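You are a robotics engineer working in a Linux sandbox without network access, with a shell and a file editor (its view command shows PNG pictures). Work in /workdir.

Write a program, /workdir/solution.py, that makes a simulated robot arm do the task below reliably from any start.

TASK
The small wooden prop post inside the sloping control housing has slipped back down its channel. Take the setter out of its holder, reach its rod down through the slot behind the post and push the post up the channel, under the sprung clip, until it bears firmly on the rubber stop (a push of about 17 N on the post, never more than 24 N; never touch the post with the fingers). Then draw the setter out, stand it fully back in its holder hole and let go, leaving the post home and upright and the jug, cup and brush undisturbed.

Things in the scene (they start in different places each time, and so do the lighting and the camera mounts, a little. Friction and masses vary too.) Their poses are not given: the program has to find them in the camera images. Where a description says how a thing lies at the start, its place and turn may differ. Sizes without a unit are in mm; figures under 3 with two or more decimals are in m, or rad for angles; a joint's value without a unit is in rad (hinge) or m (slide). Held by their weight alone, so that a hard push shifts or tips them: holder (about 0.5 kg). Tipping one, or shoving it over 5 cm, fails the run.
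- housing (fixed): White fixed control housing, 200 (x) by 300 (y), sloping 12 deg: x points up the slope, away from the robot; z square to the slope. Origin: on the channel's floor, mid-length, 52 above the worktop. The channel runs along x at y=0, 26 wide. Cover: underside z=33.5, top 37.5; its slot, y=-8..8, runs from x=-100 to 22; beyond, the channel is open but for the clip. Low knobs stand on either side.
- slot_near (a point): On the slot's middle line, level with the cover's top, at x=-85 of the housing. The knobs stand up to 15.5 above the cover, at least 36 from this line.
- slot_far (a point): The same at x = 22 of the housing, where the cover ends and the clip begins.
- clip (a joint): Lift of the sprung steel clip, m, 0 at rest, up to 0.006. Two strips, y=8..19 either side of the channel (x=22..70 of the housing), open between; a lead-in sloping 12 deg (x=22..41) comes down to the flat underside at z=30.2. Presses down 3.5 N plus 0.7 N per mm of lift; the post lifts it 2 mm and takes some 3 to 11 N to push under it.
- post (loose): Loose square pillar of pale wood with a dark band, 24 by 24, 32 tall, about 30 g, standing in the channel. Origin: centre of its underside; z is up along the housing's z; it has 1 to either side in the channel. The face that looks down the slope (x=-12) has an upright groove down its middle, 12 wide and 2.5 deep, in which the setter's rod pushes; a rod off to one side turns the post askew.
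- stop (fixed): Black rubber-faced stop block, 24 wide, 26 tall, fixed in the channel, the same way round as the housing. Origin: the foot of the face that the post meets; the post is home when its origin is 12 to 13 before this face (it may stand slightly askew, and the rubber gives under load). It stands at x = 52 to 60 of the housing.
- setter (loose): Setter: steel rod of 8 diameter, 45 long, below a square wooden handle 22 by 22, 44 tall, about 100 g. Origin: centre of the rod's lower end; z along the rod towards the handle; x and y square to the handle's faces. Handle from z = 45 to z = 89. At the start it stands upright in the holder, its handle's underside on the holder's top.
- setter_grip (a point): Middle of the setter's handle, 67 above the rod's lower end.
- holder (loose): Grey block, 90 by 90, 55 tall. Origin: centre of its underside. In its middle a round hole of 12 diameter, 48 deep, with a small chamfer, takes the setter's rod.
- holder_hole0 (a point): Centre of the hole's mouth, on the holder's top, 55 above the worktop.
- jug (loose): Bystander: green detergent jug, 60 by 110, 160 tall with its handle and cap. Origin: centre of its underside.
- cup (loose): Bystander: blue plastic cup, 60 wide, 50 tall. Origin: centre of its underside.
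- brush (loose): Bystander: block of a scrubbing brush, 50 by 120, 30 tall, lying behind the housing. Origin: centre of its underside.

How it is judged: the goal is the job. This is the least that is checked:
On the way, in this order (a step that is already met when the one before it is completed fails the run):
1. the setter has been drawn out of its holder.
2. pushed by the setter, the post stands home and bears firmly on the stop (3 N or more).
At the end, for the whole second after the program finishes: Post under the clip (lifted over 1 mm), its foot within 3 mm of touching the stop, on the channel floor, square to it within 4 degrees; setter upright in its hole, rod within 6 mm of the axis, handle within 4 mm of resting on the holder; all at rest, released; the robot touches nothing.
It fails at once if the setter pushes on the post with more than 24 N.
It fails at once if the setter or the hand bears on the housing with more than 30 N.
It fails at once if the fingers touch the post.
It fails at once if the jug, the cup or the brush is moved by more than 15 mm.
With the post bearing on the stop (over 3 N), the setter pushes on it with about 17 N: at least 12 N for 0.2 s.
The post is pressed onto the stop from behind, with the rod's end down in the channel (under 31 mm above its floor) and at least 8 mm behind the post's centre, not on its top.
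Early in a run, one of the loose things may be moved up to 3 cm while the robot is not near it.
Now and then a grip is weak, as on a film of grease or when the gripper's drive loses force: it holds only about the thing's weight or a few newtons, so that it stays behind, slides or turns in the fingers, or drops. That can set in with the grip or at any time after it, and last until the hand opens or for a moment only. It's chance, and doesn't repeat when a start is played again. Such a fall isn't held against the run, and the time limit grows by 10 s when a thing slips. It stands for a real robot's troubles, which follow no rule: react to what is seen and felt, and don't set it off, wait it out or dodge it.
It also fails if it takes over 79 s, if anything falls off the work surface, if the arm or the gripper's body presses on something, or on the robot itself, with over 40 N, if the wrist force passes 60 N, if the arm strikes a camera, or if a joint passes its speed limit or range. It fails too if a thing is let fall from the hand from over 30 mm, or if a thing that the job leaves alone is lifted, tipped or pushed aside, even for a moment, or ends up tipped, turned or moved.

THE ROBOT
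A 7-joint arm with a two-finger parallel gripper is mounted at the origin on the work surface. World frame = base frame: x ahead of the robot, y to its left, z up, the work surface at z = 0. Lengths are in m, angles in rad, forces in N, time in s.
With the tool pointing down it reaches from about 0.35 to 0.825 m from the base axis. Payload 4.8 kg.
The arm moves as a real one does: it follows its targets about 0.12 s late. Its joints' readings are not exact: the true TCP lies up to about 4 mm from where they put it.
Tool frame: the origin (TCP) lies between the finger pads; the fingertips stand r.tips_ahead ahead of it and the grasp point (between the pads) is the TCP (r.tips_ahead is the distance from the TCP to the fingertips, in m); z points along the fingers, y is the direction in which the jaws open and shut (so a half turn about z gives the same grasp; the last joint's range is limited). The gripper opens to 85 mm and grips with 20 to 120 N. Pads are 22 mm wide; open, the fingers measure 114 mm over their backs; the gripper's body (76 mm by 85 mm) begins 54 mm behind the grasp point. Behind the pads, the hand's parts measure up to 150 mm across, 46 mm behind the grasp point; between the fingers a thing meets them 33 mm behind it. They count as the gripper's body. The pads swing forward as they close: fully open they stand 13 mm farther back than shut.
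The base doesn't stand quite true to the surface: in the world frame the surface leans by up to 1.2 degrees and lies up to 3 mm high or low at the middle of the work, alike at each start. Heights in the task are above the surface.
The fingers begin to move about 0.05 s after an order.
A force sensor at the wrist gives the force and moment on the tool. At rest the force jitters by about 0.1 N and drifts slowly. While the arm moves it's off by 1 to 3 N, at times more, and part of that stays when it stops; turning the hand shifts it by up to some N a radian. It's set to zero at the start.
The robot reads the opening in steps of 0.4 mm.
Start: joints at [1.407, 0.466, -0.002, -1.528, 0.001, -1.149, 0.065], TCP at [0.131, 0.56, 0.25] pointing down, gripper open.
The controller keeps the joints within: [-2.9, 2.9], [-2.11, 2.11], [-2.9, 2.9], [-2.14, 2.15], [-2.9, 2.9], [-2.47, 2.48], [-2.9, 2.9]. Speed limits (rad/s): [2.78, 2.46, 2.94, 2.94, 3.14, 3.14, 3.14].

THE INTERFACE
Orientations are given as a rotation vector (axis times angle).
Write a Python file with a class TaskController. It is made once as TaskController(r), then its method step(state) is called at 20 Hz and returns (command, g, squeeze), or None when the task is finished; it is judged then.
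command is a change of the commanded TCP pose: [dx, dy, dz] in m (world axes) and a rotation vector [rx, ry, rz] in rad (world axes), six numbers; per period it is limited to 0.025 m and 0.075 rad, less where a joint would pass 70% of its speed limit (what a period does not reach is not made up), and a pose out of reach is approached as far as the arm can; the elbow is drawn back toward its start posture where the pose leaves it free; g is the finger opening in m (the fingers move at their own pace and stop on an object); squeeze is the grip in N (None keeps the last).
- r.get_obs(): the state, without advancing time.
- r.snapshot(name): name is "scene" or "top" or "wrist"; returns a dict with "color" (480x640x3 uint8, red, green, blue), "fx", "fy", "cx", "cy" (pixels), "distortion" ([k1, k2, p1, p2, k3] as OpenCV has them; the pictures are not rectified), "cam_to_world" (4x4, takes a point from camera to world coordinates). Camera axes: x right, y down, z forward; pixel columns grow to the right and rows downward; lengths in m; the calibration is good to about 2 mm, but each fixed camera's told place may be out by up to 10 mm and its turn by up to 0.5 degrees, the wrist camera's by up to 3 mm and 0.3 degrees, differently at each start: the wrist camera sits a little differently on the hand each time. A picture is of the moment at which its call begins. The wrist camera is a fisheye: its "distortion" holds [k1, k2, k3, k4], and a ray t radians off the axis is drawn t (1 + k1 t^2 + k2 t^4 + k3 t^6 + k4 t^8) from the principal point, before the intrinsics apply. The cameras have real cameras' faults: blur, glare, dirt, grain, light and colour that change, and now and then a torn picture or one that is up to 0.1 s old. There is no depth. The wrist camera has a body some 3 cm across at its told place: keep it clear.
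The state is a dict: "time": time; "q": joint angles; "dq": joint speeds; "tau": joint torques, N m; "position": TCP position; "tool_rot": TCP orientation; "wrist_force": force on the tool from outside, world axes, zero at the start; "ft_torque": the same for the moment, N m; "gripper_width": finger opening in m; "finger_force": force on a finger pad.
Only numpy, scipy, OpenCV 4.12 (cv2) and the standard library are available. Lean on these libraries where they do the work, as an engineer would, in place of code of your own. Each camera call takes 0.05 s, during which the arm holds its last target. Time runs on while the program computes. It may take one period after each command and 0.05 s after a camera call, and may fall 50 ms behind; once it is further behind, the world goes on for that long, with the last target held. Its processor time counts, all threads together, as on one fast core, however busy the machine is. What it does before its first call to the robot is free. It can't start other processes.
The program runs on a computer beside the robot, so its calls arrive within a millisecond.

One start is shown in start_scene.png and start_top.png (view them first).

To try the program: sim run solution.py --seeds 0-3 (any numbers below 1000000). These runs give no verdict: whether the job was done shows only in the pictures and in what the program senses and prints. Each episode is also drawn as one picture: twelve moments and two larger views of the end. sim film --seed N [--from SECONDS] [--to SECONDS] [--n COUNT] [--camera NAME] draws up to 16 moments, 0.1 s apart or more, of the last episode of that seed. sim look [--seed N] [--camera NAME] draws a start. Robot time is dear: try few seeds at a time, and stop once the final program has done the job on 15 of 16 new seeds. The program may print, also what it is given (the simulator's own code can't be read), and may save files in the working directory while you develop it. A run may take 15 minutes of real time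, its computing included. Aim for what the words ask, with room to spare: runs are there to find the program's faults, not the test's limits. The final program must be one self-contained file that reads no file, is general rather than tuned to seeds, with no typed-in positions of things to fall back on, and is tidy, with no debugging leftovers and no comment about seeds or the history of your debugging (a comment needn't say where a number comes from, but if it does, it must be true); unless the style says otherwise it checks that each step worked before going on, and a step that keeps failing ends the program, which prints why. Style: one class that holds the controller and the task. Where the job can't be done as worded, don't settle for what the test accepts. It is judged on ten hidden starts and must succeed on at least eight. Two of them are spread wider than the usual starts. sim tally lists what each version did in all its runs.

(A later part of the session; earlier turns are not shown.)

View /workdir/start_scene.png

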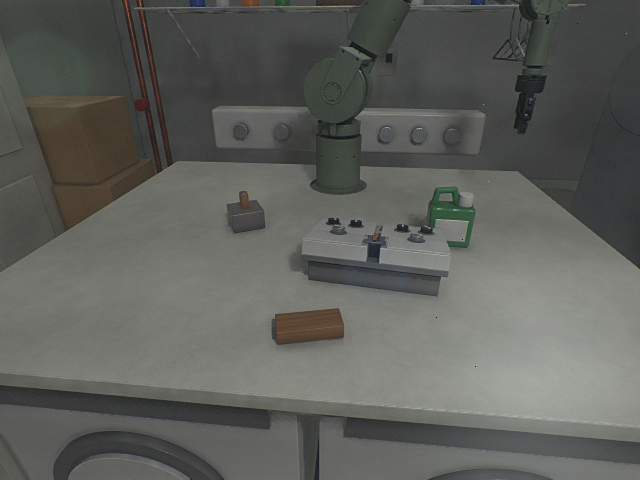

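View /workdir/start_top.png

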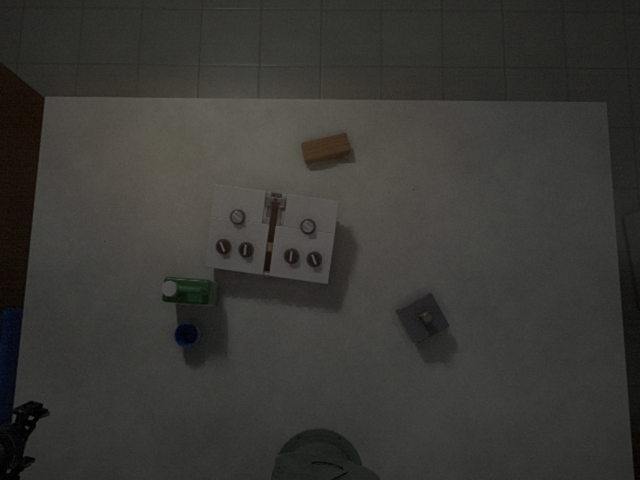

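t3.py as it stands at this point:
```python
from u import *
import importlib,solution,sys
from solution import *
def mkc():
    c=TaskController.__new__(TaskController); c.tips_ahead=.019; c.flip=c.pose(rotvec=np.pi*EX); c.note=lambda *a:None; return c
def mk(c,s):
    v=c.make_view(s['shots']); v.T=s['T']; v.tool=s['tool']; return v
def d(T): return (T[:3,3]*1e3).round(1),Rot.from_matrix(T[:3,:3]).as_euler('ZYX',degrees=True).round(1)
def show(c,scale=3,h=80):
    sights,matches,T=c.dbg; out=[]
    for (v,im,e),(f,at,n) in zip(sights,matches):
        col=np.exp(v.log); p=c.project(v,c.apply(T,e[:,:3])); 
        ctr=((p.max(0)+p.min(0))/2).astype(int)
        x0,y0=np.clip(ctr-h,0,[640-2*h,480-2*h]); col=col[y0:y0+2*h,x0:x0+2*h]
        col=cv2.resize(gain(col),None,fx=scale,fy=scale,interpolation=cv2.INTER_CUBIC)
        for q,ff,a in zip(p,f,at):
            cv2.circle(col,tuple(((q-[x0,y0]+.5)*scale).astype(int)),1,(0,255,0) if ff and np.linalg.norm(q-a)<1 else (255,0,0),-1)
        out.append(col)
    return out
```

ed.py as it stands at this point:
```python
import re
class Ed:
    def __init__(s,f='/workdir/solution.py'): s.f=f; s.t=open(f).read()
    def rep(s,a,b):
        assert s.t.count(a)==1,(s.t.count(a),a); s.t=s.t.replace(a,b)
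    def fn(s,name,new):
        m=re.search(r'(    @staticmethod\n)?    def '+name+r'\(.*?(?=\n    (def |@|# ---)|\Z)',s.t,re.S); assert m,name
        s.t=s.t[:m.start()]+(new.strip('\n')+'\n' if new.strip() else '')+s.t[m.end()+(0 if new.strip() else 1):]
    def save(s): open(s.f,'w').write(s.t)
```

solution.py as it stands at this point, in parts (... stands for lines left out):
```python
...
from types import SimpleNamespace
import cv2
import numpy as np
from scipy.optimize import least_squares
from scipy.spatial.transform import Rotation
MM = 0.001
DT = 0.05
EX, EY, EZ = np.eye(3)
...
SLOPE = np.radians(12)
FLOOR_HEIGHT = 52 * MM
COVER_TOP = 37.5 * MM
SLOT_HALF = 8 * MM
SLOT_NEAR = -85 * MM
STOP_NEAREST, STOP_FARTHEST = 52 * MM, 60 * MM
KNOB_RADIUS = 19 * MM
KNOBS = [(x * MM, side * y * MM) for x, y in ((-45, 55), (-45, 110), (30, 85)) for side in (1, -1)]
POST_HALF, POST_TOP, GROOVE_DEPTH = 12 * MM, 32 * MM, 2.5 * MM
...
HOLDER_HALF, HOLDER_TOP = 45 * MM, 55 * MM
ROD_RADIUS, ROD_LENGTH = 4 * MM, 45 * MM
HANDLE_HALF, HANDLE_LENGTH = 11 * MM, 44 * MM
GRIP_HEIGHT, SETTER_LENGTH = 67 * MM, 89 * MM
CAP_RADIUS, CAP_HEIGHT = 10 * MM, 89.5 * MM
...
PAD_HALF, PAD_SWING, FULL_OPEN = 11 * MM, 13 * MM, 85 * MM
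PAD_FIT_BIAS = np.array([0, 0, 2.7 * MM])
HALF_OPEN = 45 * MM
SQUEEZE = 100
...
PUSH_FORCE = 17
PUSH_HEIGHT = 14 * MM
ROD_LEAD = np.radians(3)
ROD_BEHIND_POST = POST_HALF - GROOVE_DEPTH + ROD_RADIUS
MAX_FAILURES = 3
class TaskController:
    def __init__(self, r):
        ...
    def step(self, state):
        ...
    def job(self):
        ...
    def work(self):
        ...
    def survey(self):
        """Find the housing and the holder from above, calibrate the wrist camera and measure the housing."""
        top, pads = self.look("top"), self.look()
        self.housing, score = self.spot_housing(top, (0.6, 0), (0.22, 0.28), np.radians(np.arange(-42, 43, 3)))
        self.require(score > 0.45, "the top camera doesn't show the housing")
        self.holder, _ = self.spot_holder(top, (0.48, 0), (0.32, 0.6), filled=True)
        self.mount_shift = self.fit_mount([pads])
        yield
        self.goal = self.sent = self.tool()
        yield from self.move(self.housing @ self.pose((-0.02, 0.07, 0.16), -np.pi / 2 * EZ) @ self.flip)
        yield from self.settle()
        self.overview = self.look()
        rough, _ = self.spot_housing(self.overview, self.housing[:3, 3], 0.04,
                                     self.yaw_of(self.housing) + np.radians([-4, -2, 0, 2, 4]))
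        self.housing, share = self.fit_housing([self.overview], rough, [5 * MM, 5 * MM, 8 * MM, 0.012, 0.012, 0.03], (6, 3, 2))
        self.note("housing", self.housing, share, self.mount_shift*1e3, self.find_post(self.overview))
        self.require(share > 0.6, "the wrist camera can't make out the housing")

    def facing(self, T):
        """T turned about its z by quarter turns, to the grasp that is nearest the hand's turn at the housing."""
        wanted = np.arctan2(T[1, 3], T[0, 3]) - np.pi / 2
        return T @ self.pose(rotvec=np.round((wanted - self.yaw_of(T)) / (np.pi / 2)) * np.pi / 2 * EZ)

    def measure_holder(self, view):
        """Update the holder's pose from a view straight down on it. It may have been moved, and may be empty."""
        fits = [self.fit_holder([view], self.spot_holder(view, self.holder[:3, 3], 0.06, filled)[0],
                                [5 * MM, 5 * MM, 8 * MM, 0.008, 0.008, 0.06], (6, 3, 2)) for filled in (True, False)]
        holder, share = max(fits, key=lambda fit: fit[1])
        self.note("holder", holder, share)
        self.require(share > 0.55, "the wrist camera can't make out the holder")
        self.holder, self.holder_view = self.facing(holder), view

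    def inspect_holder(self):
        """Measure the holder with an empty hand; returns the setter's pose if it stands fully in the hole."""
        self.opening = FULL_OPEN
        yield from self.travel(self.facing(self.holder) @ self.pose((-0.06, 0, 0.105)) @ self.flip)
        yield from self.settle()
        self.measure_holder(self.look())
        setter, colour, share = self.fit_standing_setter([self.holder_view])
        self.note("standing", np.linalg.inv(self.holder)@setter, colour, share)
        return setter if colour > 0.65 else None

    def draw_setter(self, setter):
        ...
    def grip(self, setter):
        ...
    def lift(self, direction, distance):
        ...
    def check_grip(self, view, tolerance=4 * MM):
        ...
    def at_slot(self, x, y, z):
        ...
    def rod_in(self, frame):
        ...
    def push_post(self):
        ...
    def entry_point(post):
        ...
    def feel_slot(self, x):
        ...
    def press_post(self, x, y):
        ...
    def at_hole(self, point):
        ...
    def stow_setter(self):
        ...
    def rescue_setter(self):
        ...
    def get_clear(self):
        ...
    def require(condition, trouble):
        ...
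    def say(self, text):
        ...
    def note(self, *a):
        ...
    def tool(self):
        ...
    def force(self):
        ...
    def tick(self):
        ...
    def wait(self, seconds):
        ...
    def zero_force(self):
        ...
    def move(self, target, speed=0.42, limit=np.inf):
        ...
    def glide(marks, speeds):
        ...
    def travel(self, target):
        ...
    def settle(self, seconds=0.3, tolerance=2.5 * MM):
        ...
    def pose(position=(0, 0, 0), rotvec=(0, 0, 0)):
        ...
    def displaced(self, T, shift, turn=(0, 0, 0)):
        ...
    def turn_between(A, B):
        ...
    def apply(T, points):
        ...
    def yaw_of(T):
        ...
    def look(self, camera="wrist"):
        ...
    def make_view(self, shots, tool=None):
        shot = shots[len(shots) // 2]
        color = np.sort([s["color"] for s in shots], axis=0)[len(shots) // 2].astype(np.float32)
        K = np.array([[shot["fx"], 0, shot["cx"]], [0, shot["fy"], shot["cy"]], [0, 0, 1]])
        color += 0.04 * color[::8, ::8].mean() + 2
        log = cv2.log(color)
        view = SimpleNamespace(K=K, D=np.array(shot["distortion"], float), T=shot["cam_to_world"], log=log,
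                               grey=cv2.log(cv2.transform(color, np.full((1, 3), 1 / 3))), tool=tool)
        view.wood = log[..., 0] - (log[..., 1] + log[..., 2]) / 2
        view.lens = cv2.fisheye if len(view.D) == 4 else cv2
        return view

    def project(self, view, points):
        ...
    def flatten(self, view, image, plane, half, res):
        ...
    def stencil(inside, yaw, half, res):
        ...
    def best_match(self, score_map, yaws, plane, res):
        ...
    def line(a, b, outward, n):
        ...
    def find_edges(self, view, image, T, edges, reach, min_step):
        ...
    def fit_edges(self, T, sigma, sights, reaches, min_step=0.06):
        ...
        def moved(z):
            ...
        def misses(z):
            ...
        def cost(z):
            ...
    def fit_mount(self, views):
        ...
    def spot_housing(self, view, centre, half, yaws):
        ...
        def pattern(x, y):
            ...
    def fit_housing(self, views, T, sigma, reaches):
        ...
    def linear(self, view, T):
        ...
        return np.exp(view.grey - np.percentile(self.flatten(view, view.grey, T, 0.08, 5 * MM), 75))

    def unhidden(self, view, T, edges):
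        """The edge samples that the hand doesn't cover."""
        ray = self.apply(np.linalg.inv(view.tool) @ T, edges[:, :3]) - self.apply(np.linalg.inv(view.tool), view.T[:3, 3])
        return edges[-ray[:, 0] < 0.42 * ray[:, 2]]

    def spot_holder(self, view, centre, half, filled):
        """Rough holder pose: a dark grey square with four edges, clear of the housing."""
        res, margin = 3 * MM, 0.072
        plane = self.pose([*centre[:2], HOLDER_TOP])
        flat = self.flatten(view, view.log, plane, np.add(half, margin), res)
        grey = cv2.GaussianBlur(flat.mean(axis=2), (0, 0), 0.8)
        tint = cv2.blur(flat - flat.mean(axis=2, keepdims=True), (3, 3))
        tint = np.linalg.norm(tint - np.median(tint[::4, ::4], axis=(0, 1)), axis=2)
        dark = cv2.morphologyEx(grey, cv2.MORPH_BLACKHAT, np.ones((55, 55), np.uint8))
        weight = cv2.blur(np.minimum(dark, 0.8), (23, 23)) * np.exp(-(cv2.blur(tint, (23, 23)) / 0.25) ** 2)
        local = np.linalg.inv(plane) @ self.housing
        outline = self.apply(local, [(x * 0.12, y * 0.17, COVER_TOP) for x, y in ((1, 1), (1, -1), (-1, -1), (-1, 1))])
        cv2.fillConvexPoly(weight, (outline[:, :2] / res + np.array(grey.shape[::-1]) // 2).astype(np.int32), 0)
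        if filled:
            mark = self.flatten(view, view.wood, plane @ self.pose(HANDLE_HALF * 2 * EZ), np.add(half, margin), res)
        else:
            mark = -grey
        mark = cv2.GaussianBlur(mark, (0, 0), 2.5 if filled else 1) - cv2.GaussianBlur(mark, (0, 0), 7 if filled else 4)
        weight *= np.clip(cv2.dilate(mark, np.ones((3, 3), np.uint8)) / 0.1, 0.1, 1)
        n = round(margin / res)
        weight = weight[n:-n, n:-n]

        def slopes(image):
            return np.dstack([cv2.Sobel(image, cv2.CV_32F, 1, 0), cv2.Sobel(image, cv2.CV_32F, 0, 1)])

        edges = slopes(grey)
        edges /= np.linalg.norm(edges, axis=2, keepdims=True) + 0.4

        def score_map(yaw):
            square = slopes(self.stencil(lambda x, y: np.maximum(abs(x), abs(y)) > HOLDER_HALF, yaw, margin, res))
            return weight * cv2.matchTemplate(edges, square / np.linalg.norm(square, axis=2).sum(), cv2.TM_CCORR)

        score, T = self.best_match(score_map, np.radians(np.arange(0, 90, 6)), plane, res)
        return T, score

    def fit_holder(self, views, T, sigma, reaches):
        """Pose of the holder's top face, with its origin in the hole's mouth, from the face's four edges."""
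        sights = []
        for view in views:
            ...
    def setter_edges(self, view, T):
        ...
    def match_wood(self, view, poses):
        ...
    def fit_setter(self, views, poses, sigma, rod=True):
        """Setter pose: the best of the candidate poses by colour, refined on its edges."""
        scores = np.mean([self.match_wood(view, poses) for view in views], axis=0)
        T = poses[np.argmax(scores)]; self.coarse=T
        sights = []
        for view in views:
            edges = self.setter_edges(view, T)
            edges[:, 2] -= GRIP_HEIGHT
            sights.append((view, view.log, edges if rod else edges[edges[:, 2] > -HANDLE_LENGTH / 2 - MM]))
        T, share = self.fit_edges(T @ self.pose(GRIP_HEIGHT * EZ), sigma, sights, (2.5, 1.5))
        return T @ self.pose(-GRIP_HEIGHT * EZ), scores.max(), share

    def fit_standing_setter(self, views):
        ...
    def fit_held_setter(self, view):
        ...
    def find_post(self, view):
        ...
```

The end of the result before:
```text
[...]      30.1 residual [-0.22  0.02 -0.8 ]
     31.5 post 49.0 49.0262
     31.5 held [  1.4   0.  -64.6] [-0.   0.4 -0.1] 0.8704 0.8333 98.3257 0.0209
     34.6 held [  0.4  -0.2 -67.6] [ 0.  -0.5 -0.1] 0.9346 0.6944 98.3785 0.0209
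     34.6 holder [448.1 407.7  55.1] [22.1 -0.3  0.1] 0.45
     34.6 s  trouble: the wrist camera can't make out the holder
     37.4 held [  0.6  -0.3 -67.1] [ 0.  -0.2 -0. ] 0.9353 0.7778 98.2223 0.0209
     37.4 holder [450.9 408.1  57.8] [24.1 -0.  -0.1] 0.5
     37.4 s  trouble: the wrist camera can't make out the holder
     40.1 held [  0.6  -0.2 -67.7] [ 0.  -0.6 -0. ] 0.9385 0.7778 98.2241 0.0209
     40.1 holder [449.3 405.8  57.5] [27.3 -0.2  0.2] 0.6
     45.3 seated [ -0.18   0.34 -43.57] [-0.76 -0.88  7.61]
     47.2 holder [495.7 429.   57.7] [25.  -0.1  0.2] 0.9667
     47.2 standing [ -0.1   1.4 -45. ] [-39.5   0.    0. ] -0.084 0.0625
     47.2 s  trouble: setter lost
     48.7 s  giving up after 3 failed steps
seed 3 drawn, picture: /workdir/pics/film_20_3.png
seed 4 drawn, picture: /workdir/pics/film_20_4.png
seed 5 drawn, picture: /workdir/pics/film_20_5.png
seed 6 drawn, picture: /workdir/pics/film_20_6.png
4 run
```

```bash
cd /workdir; cat > t4.py <<'E'
from t3 import *
c=mkc(); ims=[]; im2=[]
for f in sorted(glob.glob('d/run_585*')):
    l,sn=pickle.load(open(f,'rb')); k=0
    for s in sn:
        if s['held'] is None: continue
        v=mk(c,s); k+=1
        if k in(1,2) or s is [x for x in sn if x['held'] is not None][-1]:
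            T,a,b=c.fit_held_setter(v); ims+=show(c,5,32)
    im2.append(cv2.resize(gain(np.exp(v.log)[130:290,240:400]),None,fx=3,fy=3,interpolation=cv2.INTER_CUBIC))
save('m.png',np.vstack([tile(ims,6),tile(im2,4)]))
E
python3 t4.py
```

View /workdir/m.png

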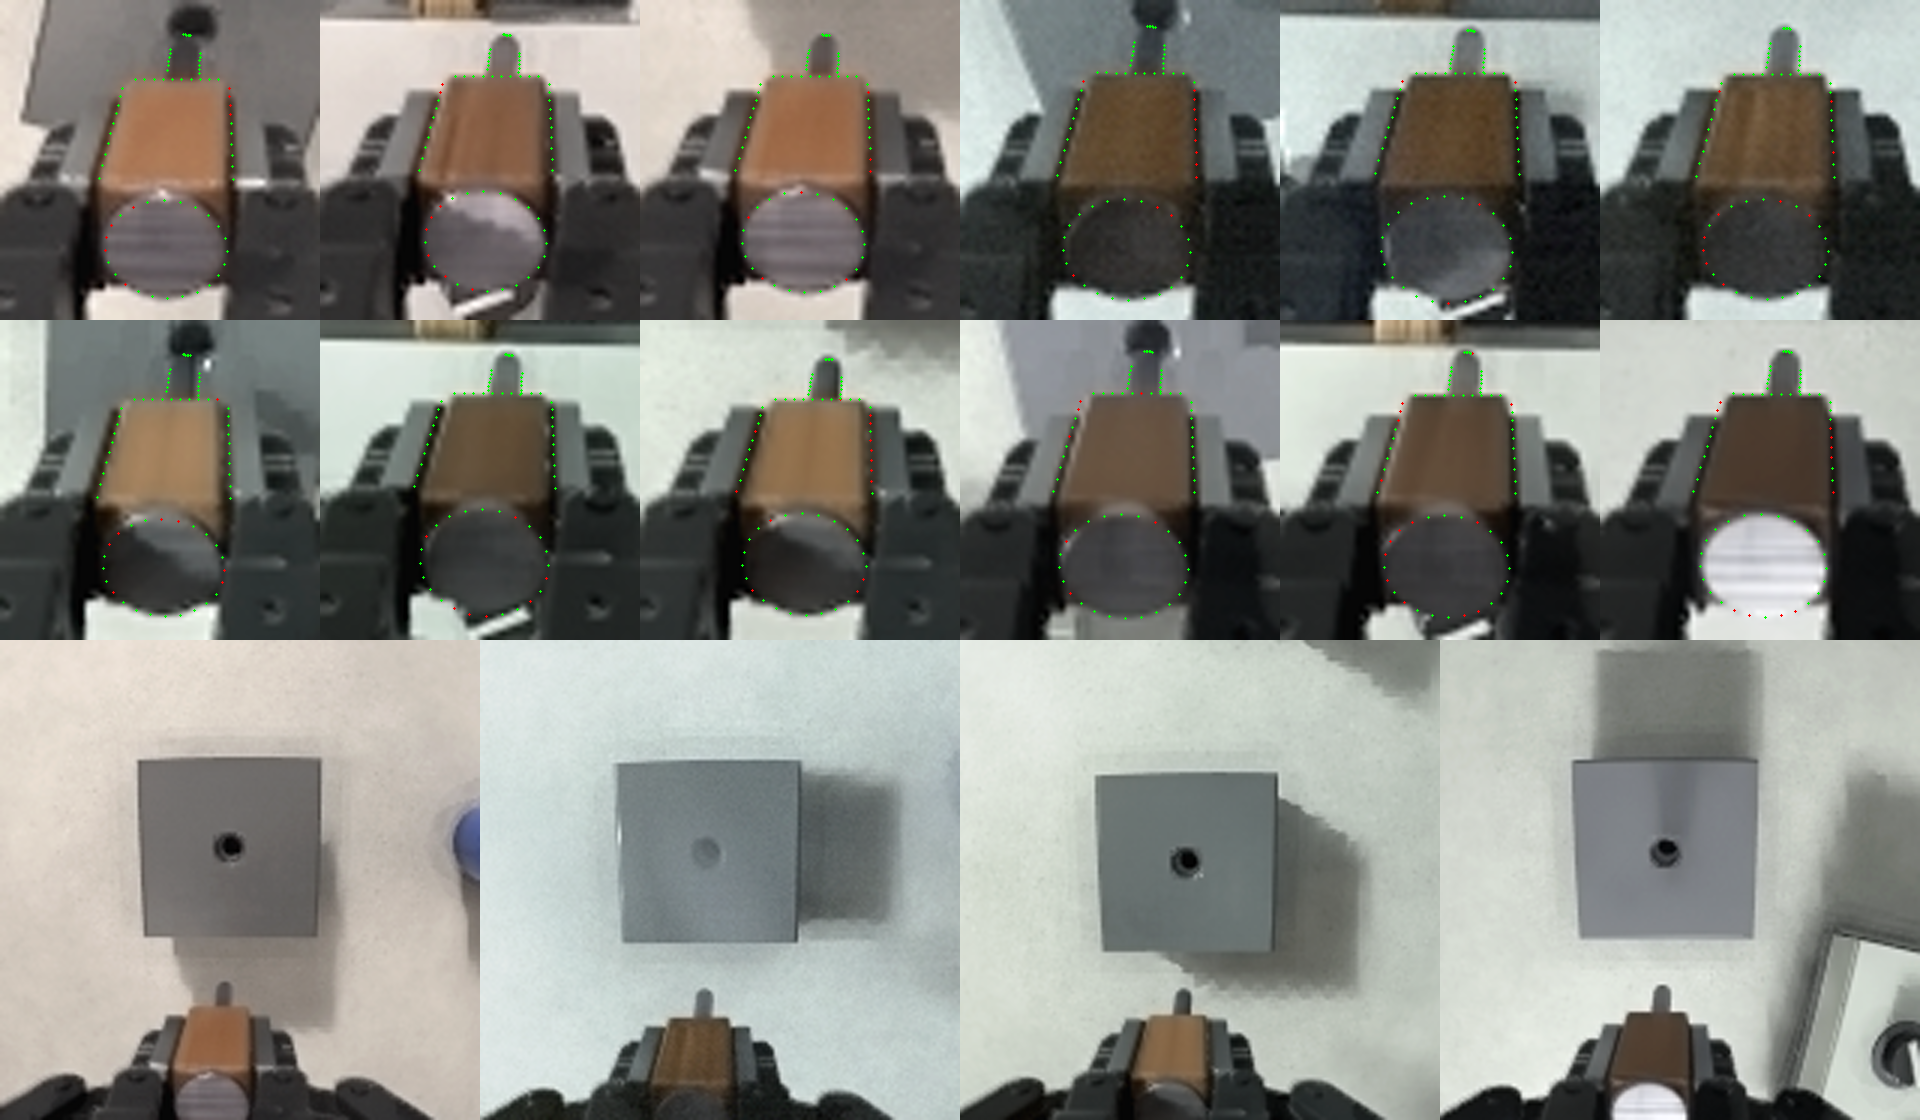

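```bash
cd /workdir; python3 - <<'E'
from ed import *
e=Ed()
e.fn('spot_holder','''
    def spot_holder(self, view, centre, half, filled):
        """Rough holder pose: a dark grey square with four edges, clear of the housing, with the handle on it if filled."""
        res, n = 3 * MM, round(HOLDER_HALF / (3 * MM))
        plane, half = self.pose([*centre[:2], HOLDER_TOP]), np.add(half, 2 * n * res)
        flat = self.flatten(view, view.log, plane, half, res)
        grey = cv2.GaussianBlur(flat.mean(axis=2), (0, 0), 0.7)
        tint = cv2.blur(flat - flat.mean(axis=2, keepdims=True), (3, 3))
        tint = np.linalg.norm(tint - np.median(tint[::4, ::4], axis=(0, 1)), axis=2)
        dark = cv2.morphologyEx(grey, cv2.MORPH_BLACKHAT, np.ones((55, 55), np.uint8))
        weight = cv2.blur(np.minimum(dark, 0.3), (23, 23)) / 0.3 * np.exp(-(cv2.blur(tint, (23, 23)) / 0.3) ** 2)
        outline = self.apply(np.linalg.inv(plane) @ self.housing,
                             [(x * 0.12, y * 0.17, COVER_TOP) for x, y in ((1, 1), (1, -1), (-1, -1), (-1, 1))])
        cv2.fillConvexPoly(weight, ((outline[:, :2] + half) / res).astype(np.int32), 0)
        if filled:
            wood = self.flatten(view, view.wood, plane @ self.pose(HANDLE_LENGTH / 2 * EZ), half, res)
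            blob = cv2.GaussianBlur(wood, (0, 0), 2.5) - cv2.GaussianBlur(wood, (0, 0), 7)
            weight *= np.clip(cv2.dilate(blob, np.ones((3, 3), np.uint8)) / 0.06, 0.2, 1)
        slope_x, slope_y = cv2.spatialGradient(cv2.convertScaleAbs(grey, alpha=40))
        scale = 1 / (np.hypot(slope_x, slope_y) + 20)

        def score_map(yaw):
            score = weight
            for turn in (yaw, yaw + np.pi / 2):
                c, s = float(np.cos(turn)), float(np.sin(turn))
                side = self.stencil(lambda x, y: (abs(x) < res / 2) & (abs(y) < 0.85 * HOLDER_HALF), turn, n * res, res)
                edge = cv2.filter2D(abs(c * scale * slope_x + s * scale * slope_y), -1, side / side.sum())
                for sign in (1, -1):
                    score = score * np.sqrt(abs(np.roll(edge, (round(sign * n * s), round(sign * n * c)), (0, 1))))
            return score[2 * n:-2 * n, 2 * n:-2 * n]

        score, T = self.best_match(score_map, np.radians(np.arange(0, 90, 6)), plane, res)
        return T, score
''')
e.fn('measure_holder','''
    def measure_holder(self, view):
        """Update the holder's pose from a view straight down on it. It may have been moved since it was last seen."""
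        guesses = [self.holder, self.spot_holder(view, self.holder[:3, 3], 0.06, filled=False)[0]]
        if self.held is None:
            guesses.append(self.spot_holder(view, self.holder[:3, 3], 0.06, filled=True)[0])
        fits = [self.fit_holder([view], T, [5 * MM, 5 * MM, 8 * MM, 0.008, 0.008, 0.06], (6, 3, 2)) for T in guesses]
        holder, share = max(fits, key=lambda fit: fit[1])
        self.note("holder", holder, share, [f[1] for f in fits])
        self.require(share > 0.7, "the wrist camera can't make out the holder")
        self.holder, self.holder_view = self.facing(holder), view
''')
e.rep('''        view = SimpleNamespace(K=K,''','''        view = SimpleNamespace(color=color, K=K,''')
e.rep("sights.append((view, view.log, edges if","sights.append((view, view.color / np.exp(np.median(view.grey[150:260, 260:380])), edges if")
e.rep("sigma, sights, (2.5, 1.5))","sigma, sights, (2.5, 1.5), min_step=0.02)")
e.save()
E
cat > t5.py <<'E'
from t3 import *
import time
c=mkc(); c.note=lambda *a:print(*[d(x) if isinstance(x,np.ndarray) else np.round(x,2) if not isinstance(x,str) else x for x in a])
for dd in starts():
    v=c.make_view(dd['top']);c.housing,_=c.spot_housing(v,(.6,0),(.2,.25),np.radians(np.arange(-39,40,3)));t=time.time()
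    K,s=c.spot_holder(v,(.48,0),(.32,.6),True); t=time.time()-t; K2,s2=c.spot_holder(v,(.48,0),(.32,.6),False); print(K[:2,3],round(s,2),K2[:2,3],round(s2,2),t)
for f in sorted(glob.glob('d/run_585*')):
    l,sn=pickle.load(open(f,'rb')); K=sn[5]['K']
    for s in sn:
        if s['K'] is not None and s['tool'] is not None and np.linalg.norm(s['T'][:2,3]-K[:2,3])<.04:
            c.holder=K@c.pose([.02,-.02,0]) ; c.housing=s['H']; c.held=s['held']
            try:c.measure_holder(mk(c,s))
            except RuntimeError as e: print(e)
E
python3 t5.py
cat > t6.py <<'E'
from t3 import *
c=mkc(); ims=[]; R=[]
for f in sorted(glob.glob('d/run_5[78]*')):
    l,sn=pickle.load(open(f,'rb')); hs=[s for s in sn if s['held'] is not None]; h0=hs[0]['held']; print(f,*d(c.flip@h0))
    for s in hs[:4]:
        v=mk(c,s); c.held=h0; T,a,b=c.fit_held_setter(v); print('   ',*d(c.flip@T),round(a,2),round(b,2))
        T0=h0.copy(); T0[1,3]=0
        for x in (.011,):
          pl=v.tool@T0@c.pose((x,0,.067),np.pi/2*EY)
          ims.append(gain(c.flatten(v,v.color,pl,(.05,.02),.0002)))
          for z in (-22,22): cv2.line(ims[-1],(250+z*5,0),(250+z*5,60),(0,255,0))
        pl=v.tool@T0@c.pose((0,0,.089)); im=gain(c.flatten(v,v.color,pl,(.02,.02),.0002)); cv2.circle(im,(100,100),50,(0,255,0)); ims[-1]=np.hstack([ims[-1],im])
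save('m.png',tile(ims[::2],2))
E
python3 t6.py
```

View /workdir/m.png

```text
[ 0.573 -0.393] 0.21 [ 0.573 -0.393] 0.21 0.48488783836364746
[0.441 0.279] 0.15 [0.441 0.279] 0.15 0.46871399879455566
[0.441 0.318] 0.27 [0.441 0.318] 0.27 0.405287504196167
[ 0.483 -0.357] 0.23 [ 0.483 -0.357] 0.23 0.37385058403015137
[0.45  0.393] 0.17 [0.45  0.393] 0.17 0.3869478702545166
[0.597 0.288] 0.23 [0.597 0.288] 0.23 0.33768224716186523
[0.492 0.423] 0.22 [0.492 0.423] 0.22 0.40438365936279297
[ 0.372 -0.348] 0.23 [ 0.372 -0.348] 0.23 0.4355039596557617
[0.477 0.342] 0.27 [0.477 0.342] 0.27 0.4207477569580078
[ 0.363 -0.414] 0.22 [ 0.363 -0.414] 0.22 0.4423699378967285
[0.333 0.354] 0.16 [0.333 0.354] 0.16 0.39045119285583496
[ 0.402 -0.378] 0.16 [ 0.402 -0.378] 0.16 0.3899049758911133
holder (array([450.9, 394.1,  58.4]), array([27. ,  0.1,  0. ])) 0.92 [0.22 0.92 0.92]
holder (array([450.5, 393.3,  58.5]), array([27.1,  0. ,  0.1])) 1.0 [0.42 1.  ]
holder (array([450.4, 393.4,  58.8]), array([27.1,  0.1,  0.1])) 1.0 [0.48 1.   1.  ]
holder (array([496.9, 430.2,  58.1]), array([25.1,  0. ,  0.1])) 0.94 [0.34 0.94 0.94]
holder (array([495.8, 428.4,  58. ]), array([25.3,  0.1,  0.1])) 0.92 [0.36 0.92]
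holder (array([495.7, 428.6,  58. ]), array([25.1,  0. ,  0.2])) 0.92 [0.31 0.92]
holder (array([495.8, 428.6,  58. ]), array([25.2,  0.1,  0.2])) 0.94 [0.28 0.94]
holder (array([603.3, 290.1,  57.9]), array([20.2,  0. , -0.1])) 0.86 [0.14 0.86 0.86]
holder (array([600.9, 291.1,  58.2]), array([20.6,  0.1, -0. ])) 0.85 [0.25 0.85]
holder (array([600.9, 291.2,  58.5]), array([20.5,  0.1, -0. ])) 0.85 [0.18 0.85]
holder (array([ 483. , -347.9,   62.7]), array([14. ,  0.1,  0. ])) 0.9 [0.35 0.9  0.9 ]
holder (array([ 483.1, -347.9,   63.9]), array([14. , -0.1,  0.2])) 1.0 [0.39 1.  ]
holder (array([ 483. , -348.1,   63.1]), array([13.9,  0.1,  0.1])) 1.0 [0.19 1.   1.  ]
d/run_57563961.pkl [  0.   -0.1 -69.2] [0.  0.1 0. ]
    [  0.3  -0.4 -70.8] [-0.  -1.3 -0.3] 0.94 0.75
    [ -0.   -0.3 -68. ] [-0.   0.5 -0.2] 0.85 0.81
    [  1.2  -0.7 -67.2] [-0.   0.  -0.5] 0.79 0.78
    [ -0.3  -0.2 -70.2] [ 0.  -0.7 -0.2] 0.94 0.83
d/run_58535085.pkl [  0.1   0.2 -69.4] [-0.   0.1  0. ]
    [  1.7  -0.3 -69.6] [ 0.  -2.  -0.2] 0.93 0.88
    [  0.5  -0.3 -69.3] [ 0.  -0.7 -0.2] 0.84 0.81
    [  0.9  -0.4 -67.3] [ 0.  -0.3 -0. ] 0.8 0.86
    [  0.6   0.1 -68.9] [ 0.  -0.8 -0. ] 0.93 0.92
d/run_58535099.pkl [ -0.3   0.7 -68.2] [0.  0.2 0.1]
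    [  1.6  -0.2 -66. ] [ 0.  -0.6 -0.3] 0.93 0.71
    [  1.3  -0.1 -64.4] [-0.   0.5 -0.2] 0.88 0.78
    [  1.4  -0.  -65.5] [ 0.  -0.1 -0.2] 0.87 0.83
    [  0.8  -0.1 -67.2] [ 0.  -0.6 -0.1] 0.93 0.75
d/run_58535114.pkl [ -1.3   0.2 -68.8] [-0.   0.3  0.1]
    [ -0.3  -1.  -67.2] [ 0.  -0.6 -0.2] 0.94 0.86
    [  0.5  -0.4 -61.5] [-0.   1.5 -0. ] 0.82 0.89
    [ -0.9  -0.2 -66.4] [-0.   0.5 -0.1] 0.91 0.69
    [ -0.9  -0.2 -66.5] [-0.   0.5 -0.1] 0.92 0.69
d/run_58535117.pkl [  0.5   1.7 -69.6] [-0.1  0.1  0.2]
    [  2.1  -0.2 -65.1] [-0.   0.1 -0.1] 0.95 0.81
    [  1.2  -0.2 -66.8] [-0.  -0.   0.1] 0.81 0.81
    [  1.7  -0.4 -66.5] [ 0.  -0.2 -0.1] 0.78 0.74
    [  1.6   0.  -67.2] [-0.  -0.5  0.1] 0.93 0.88
```

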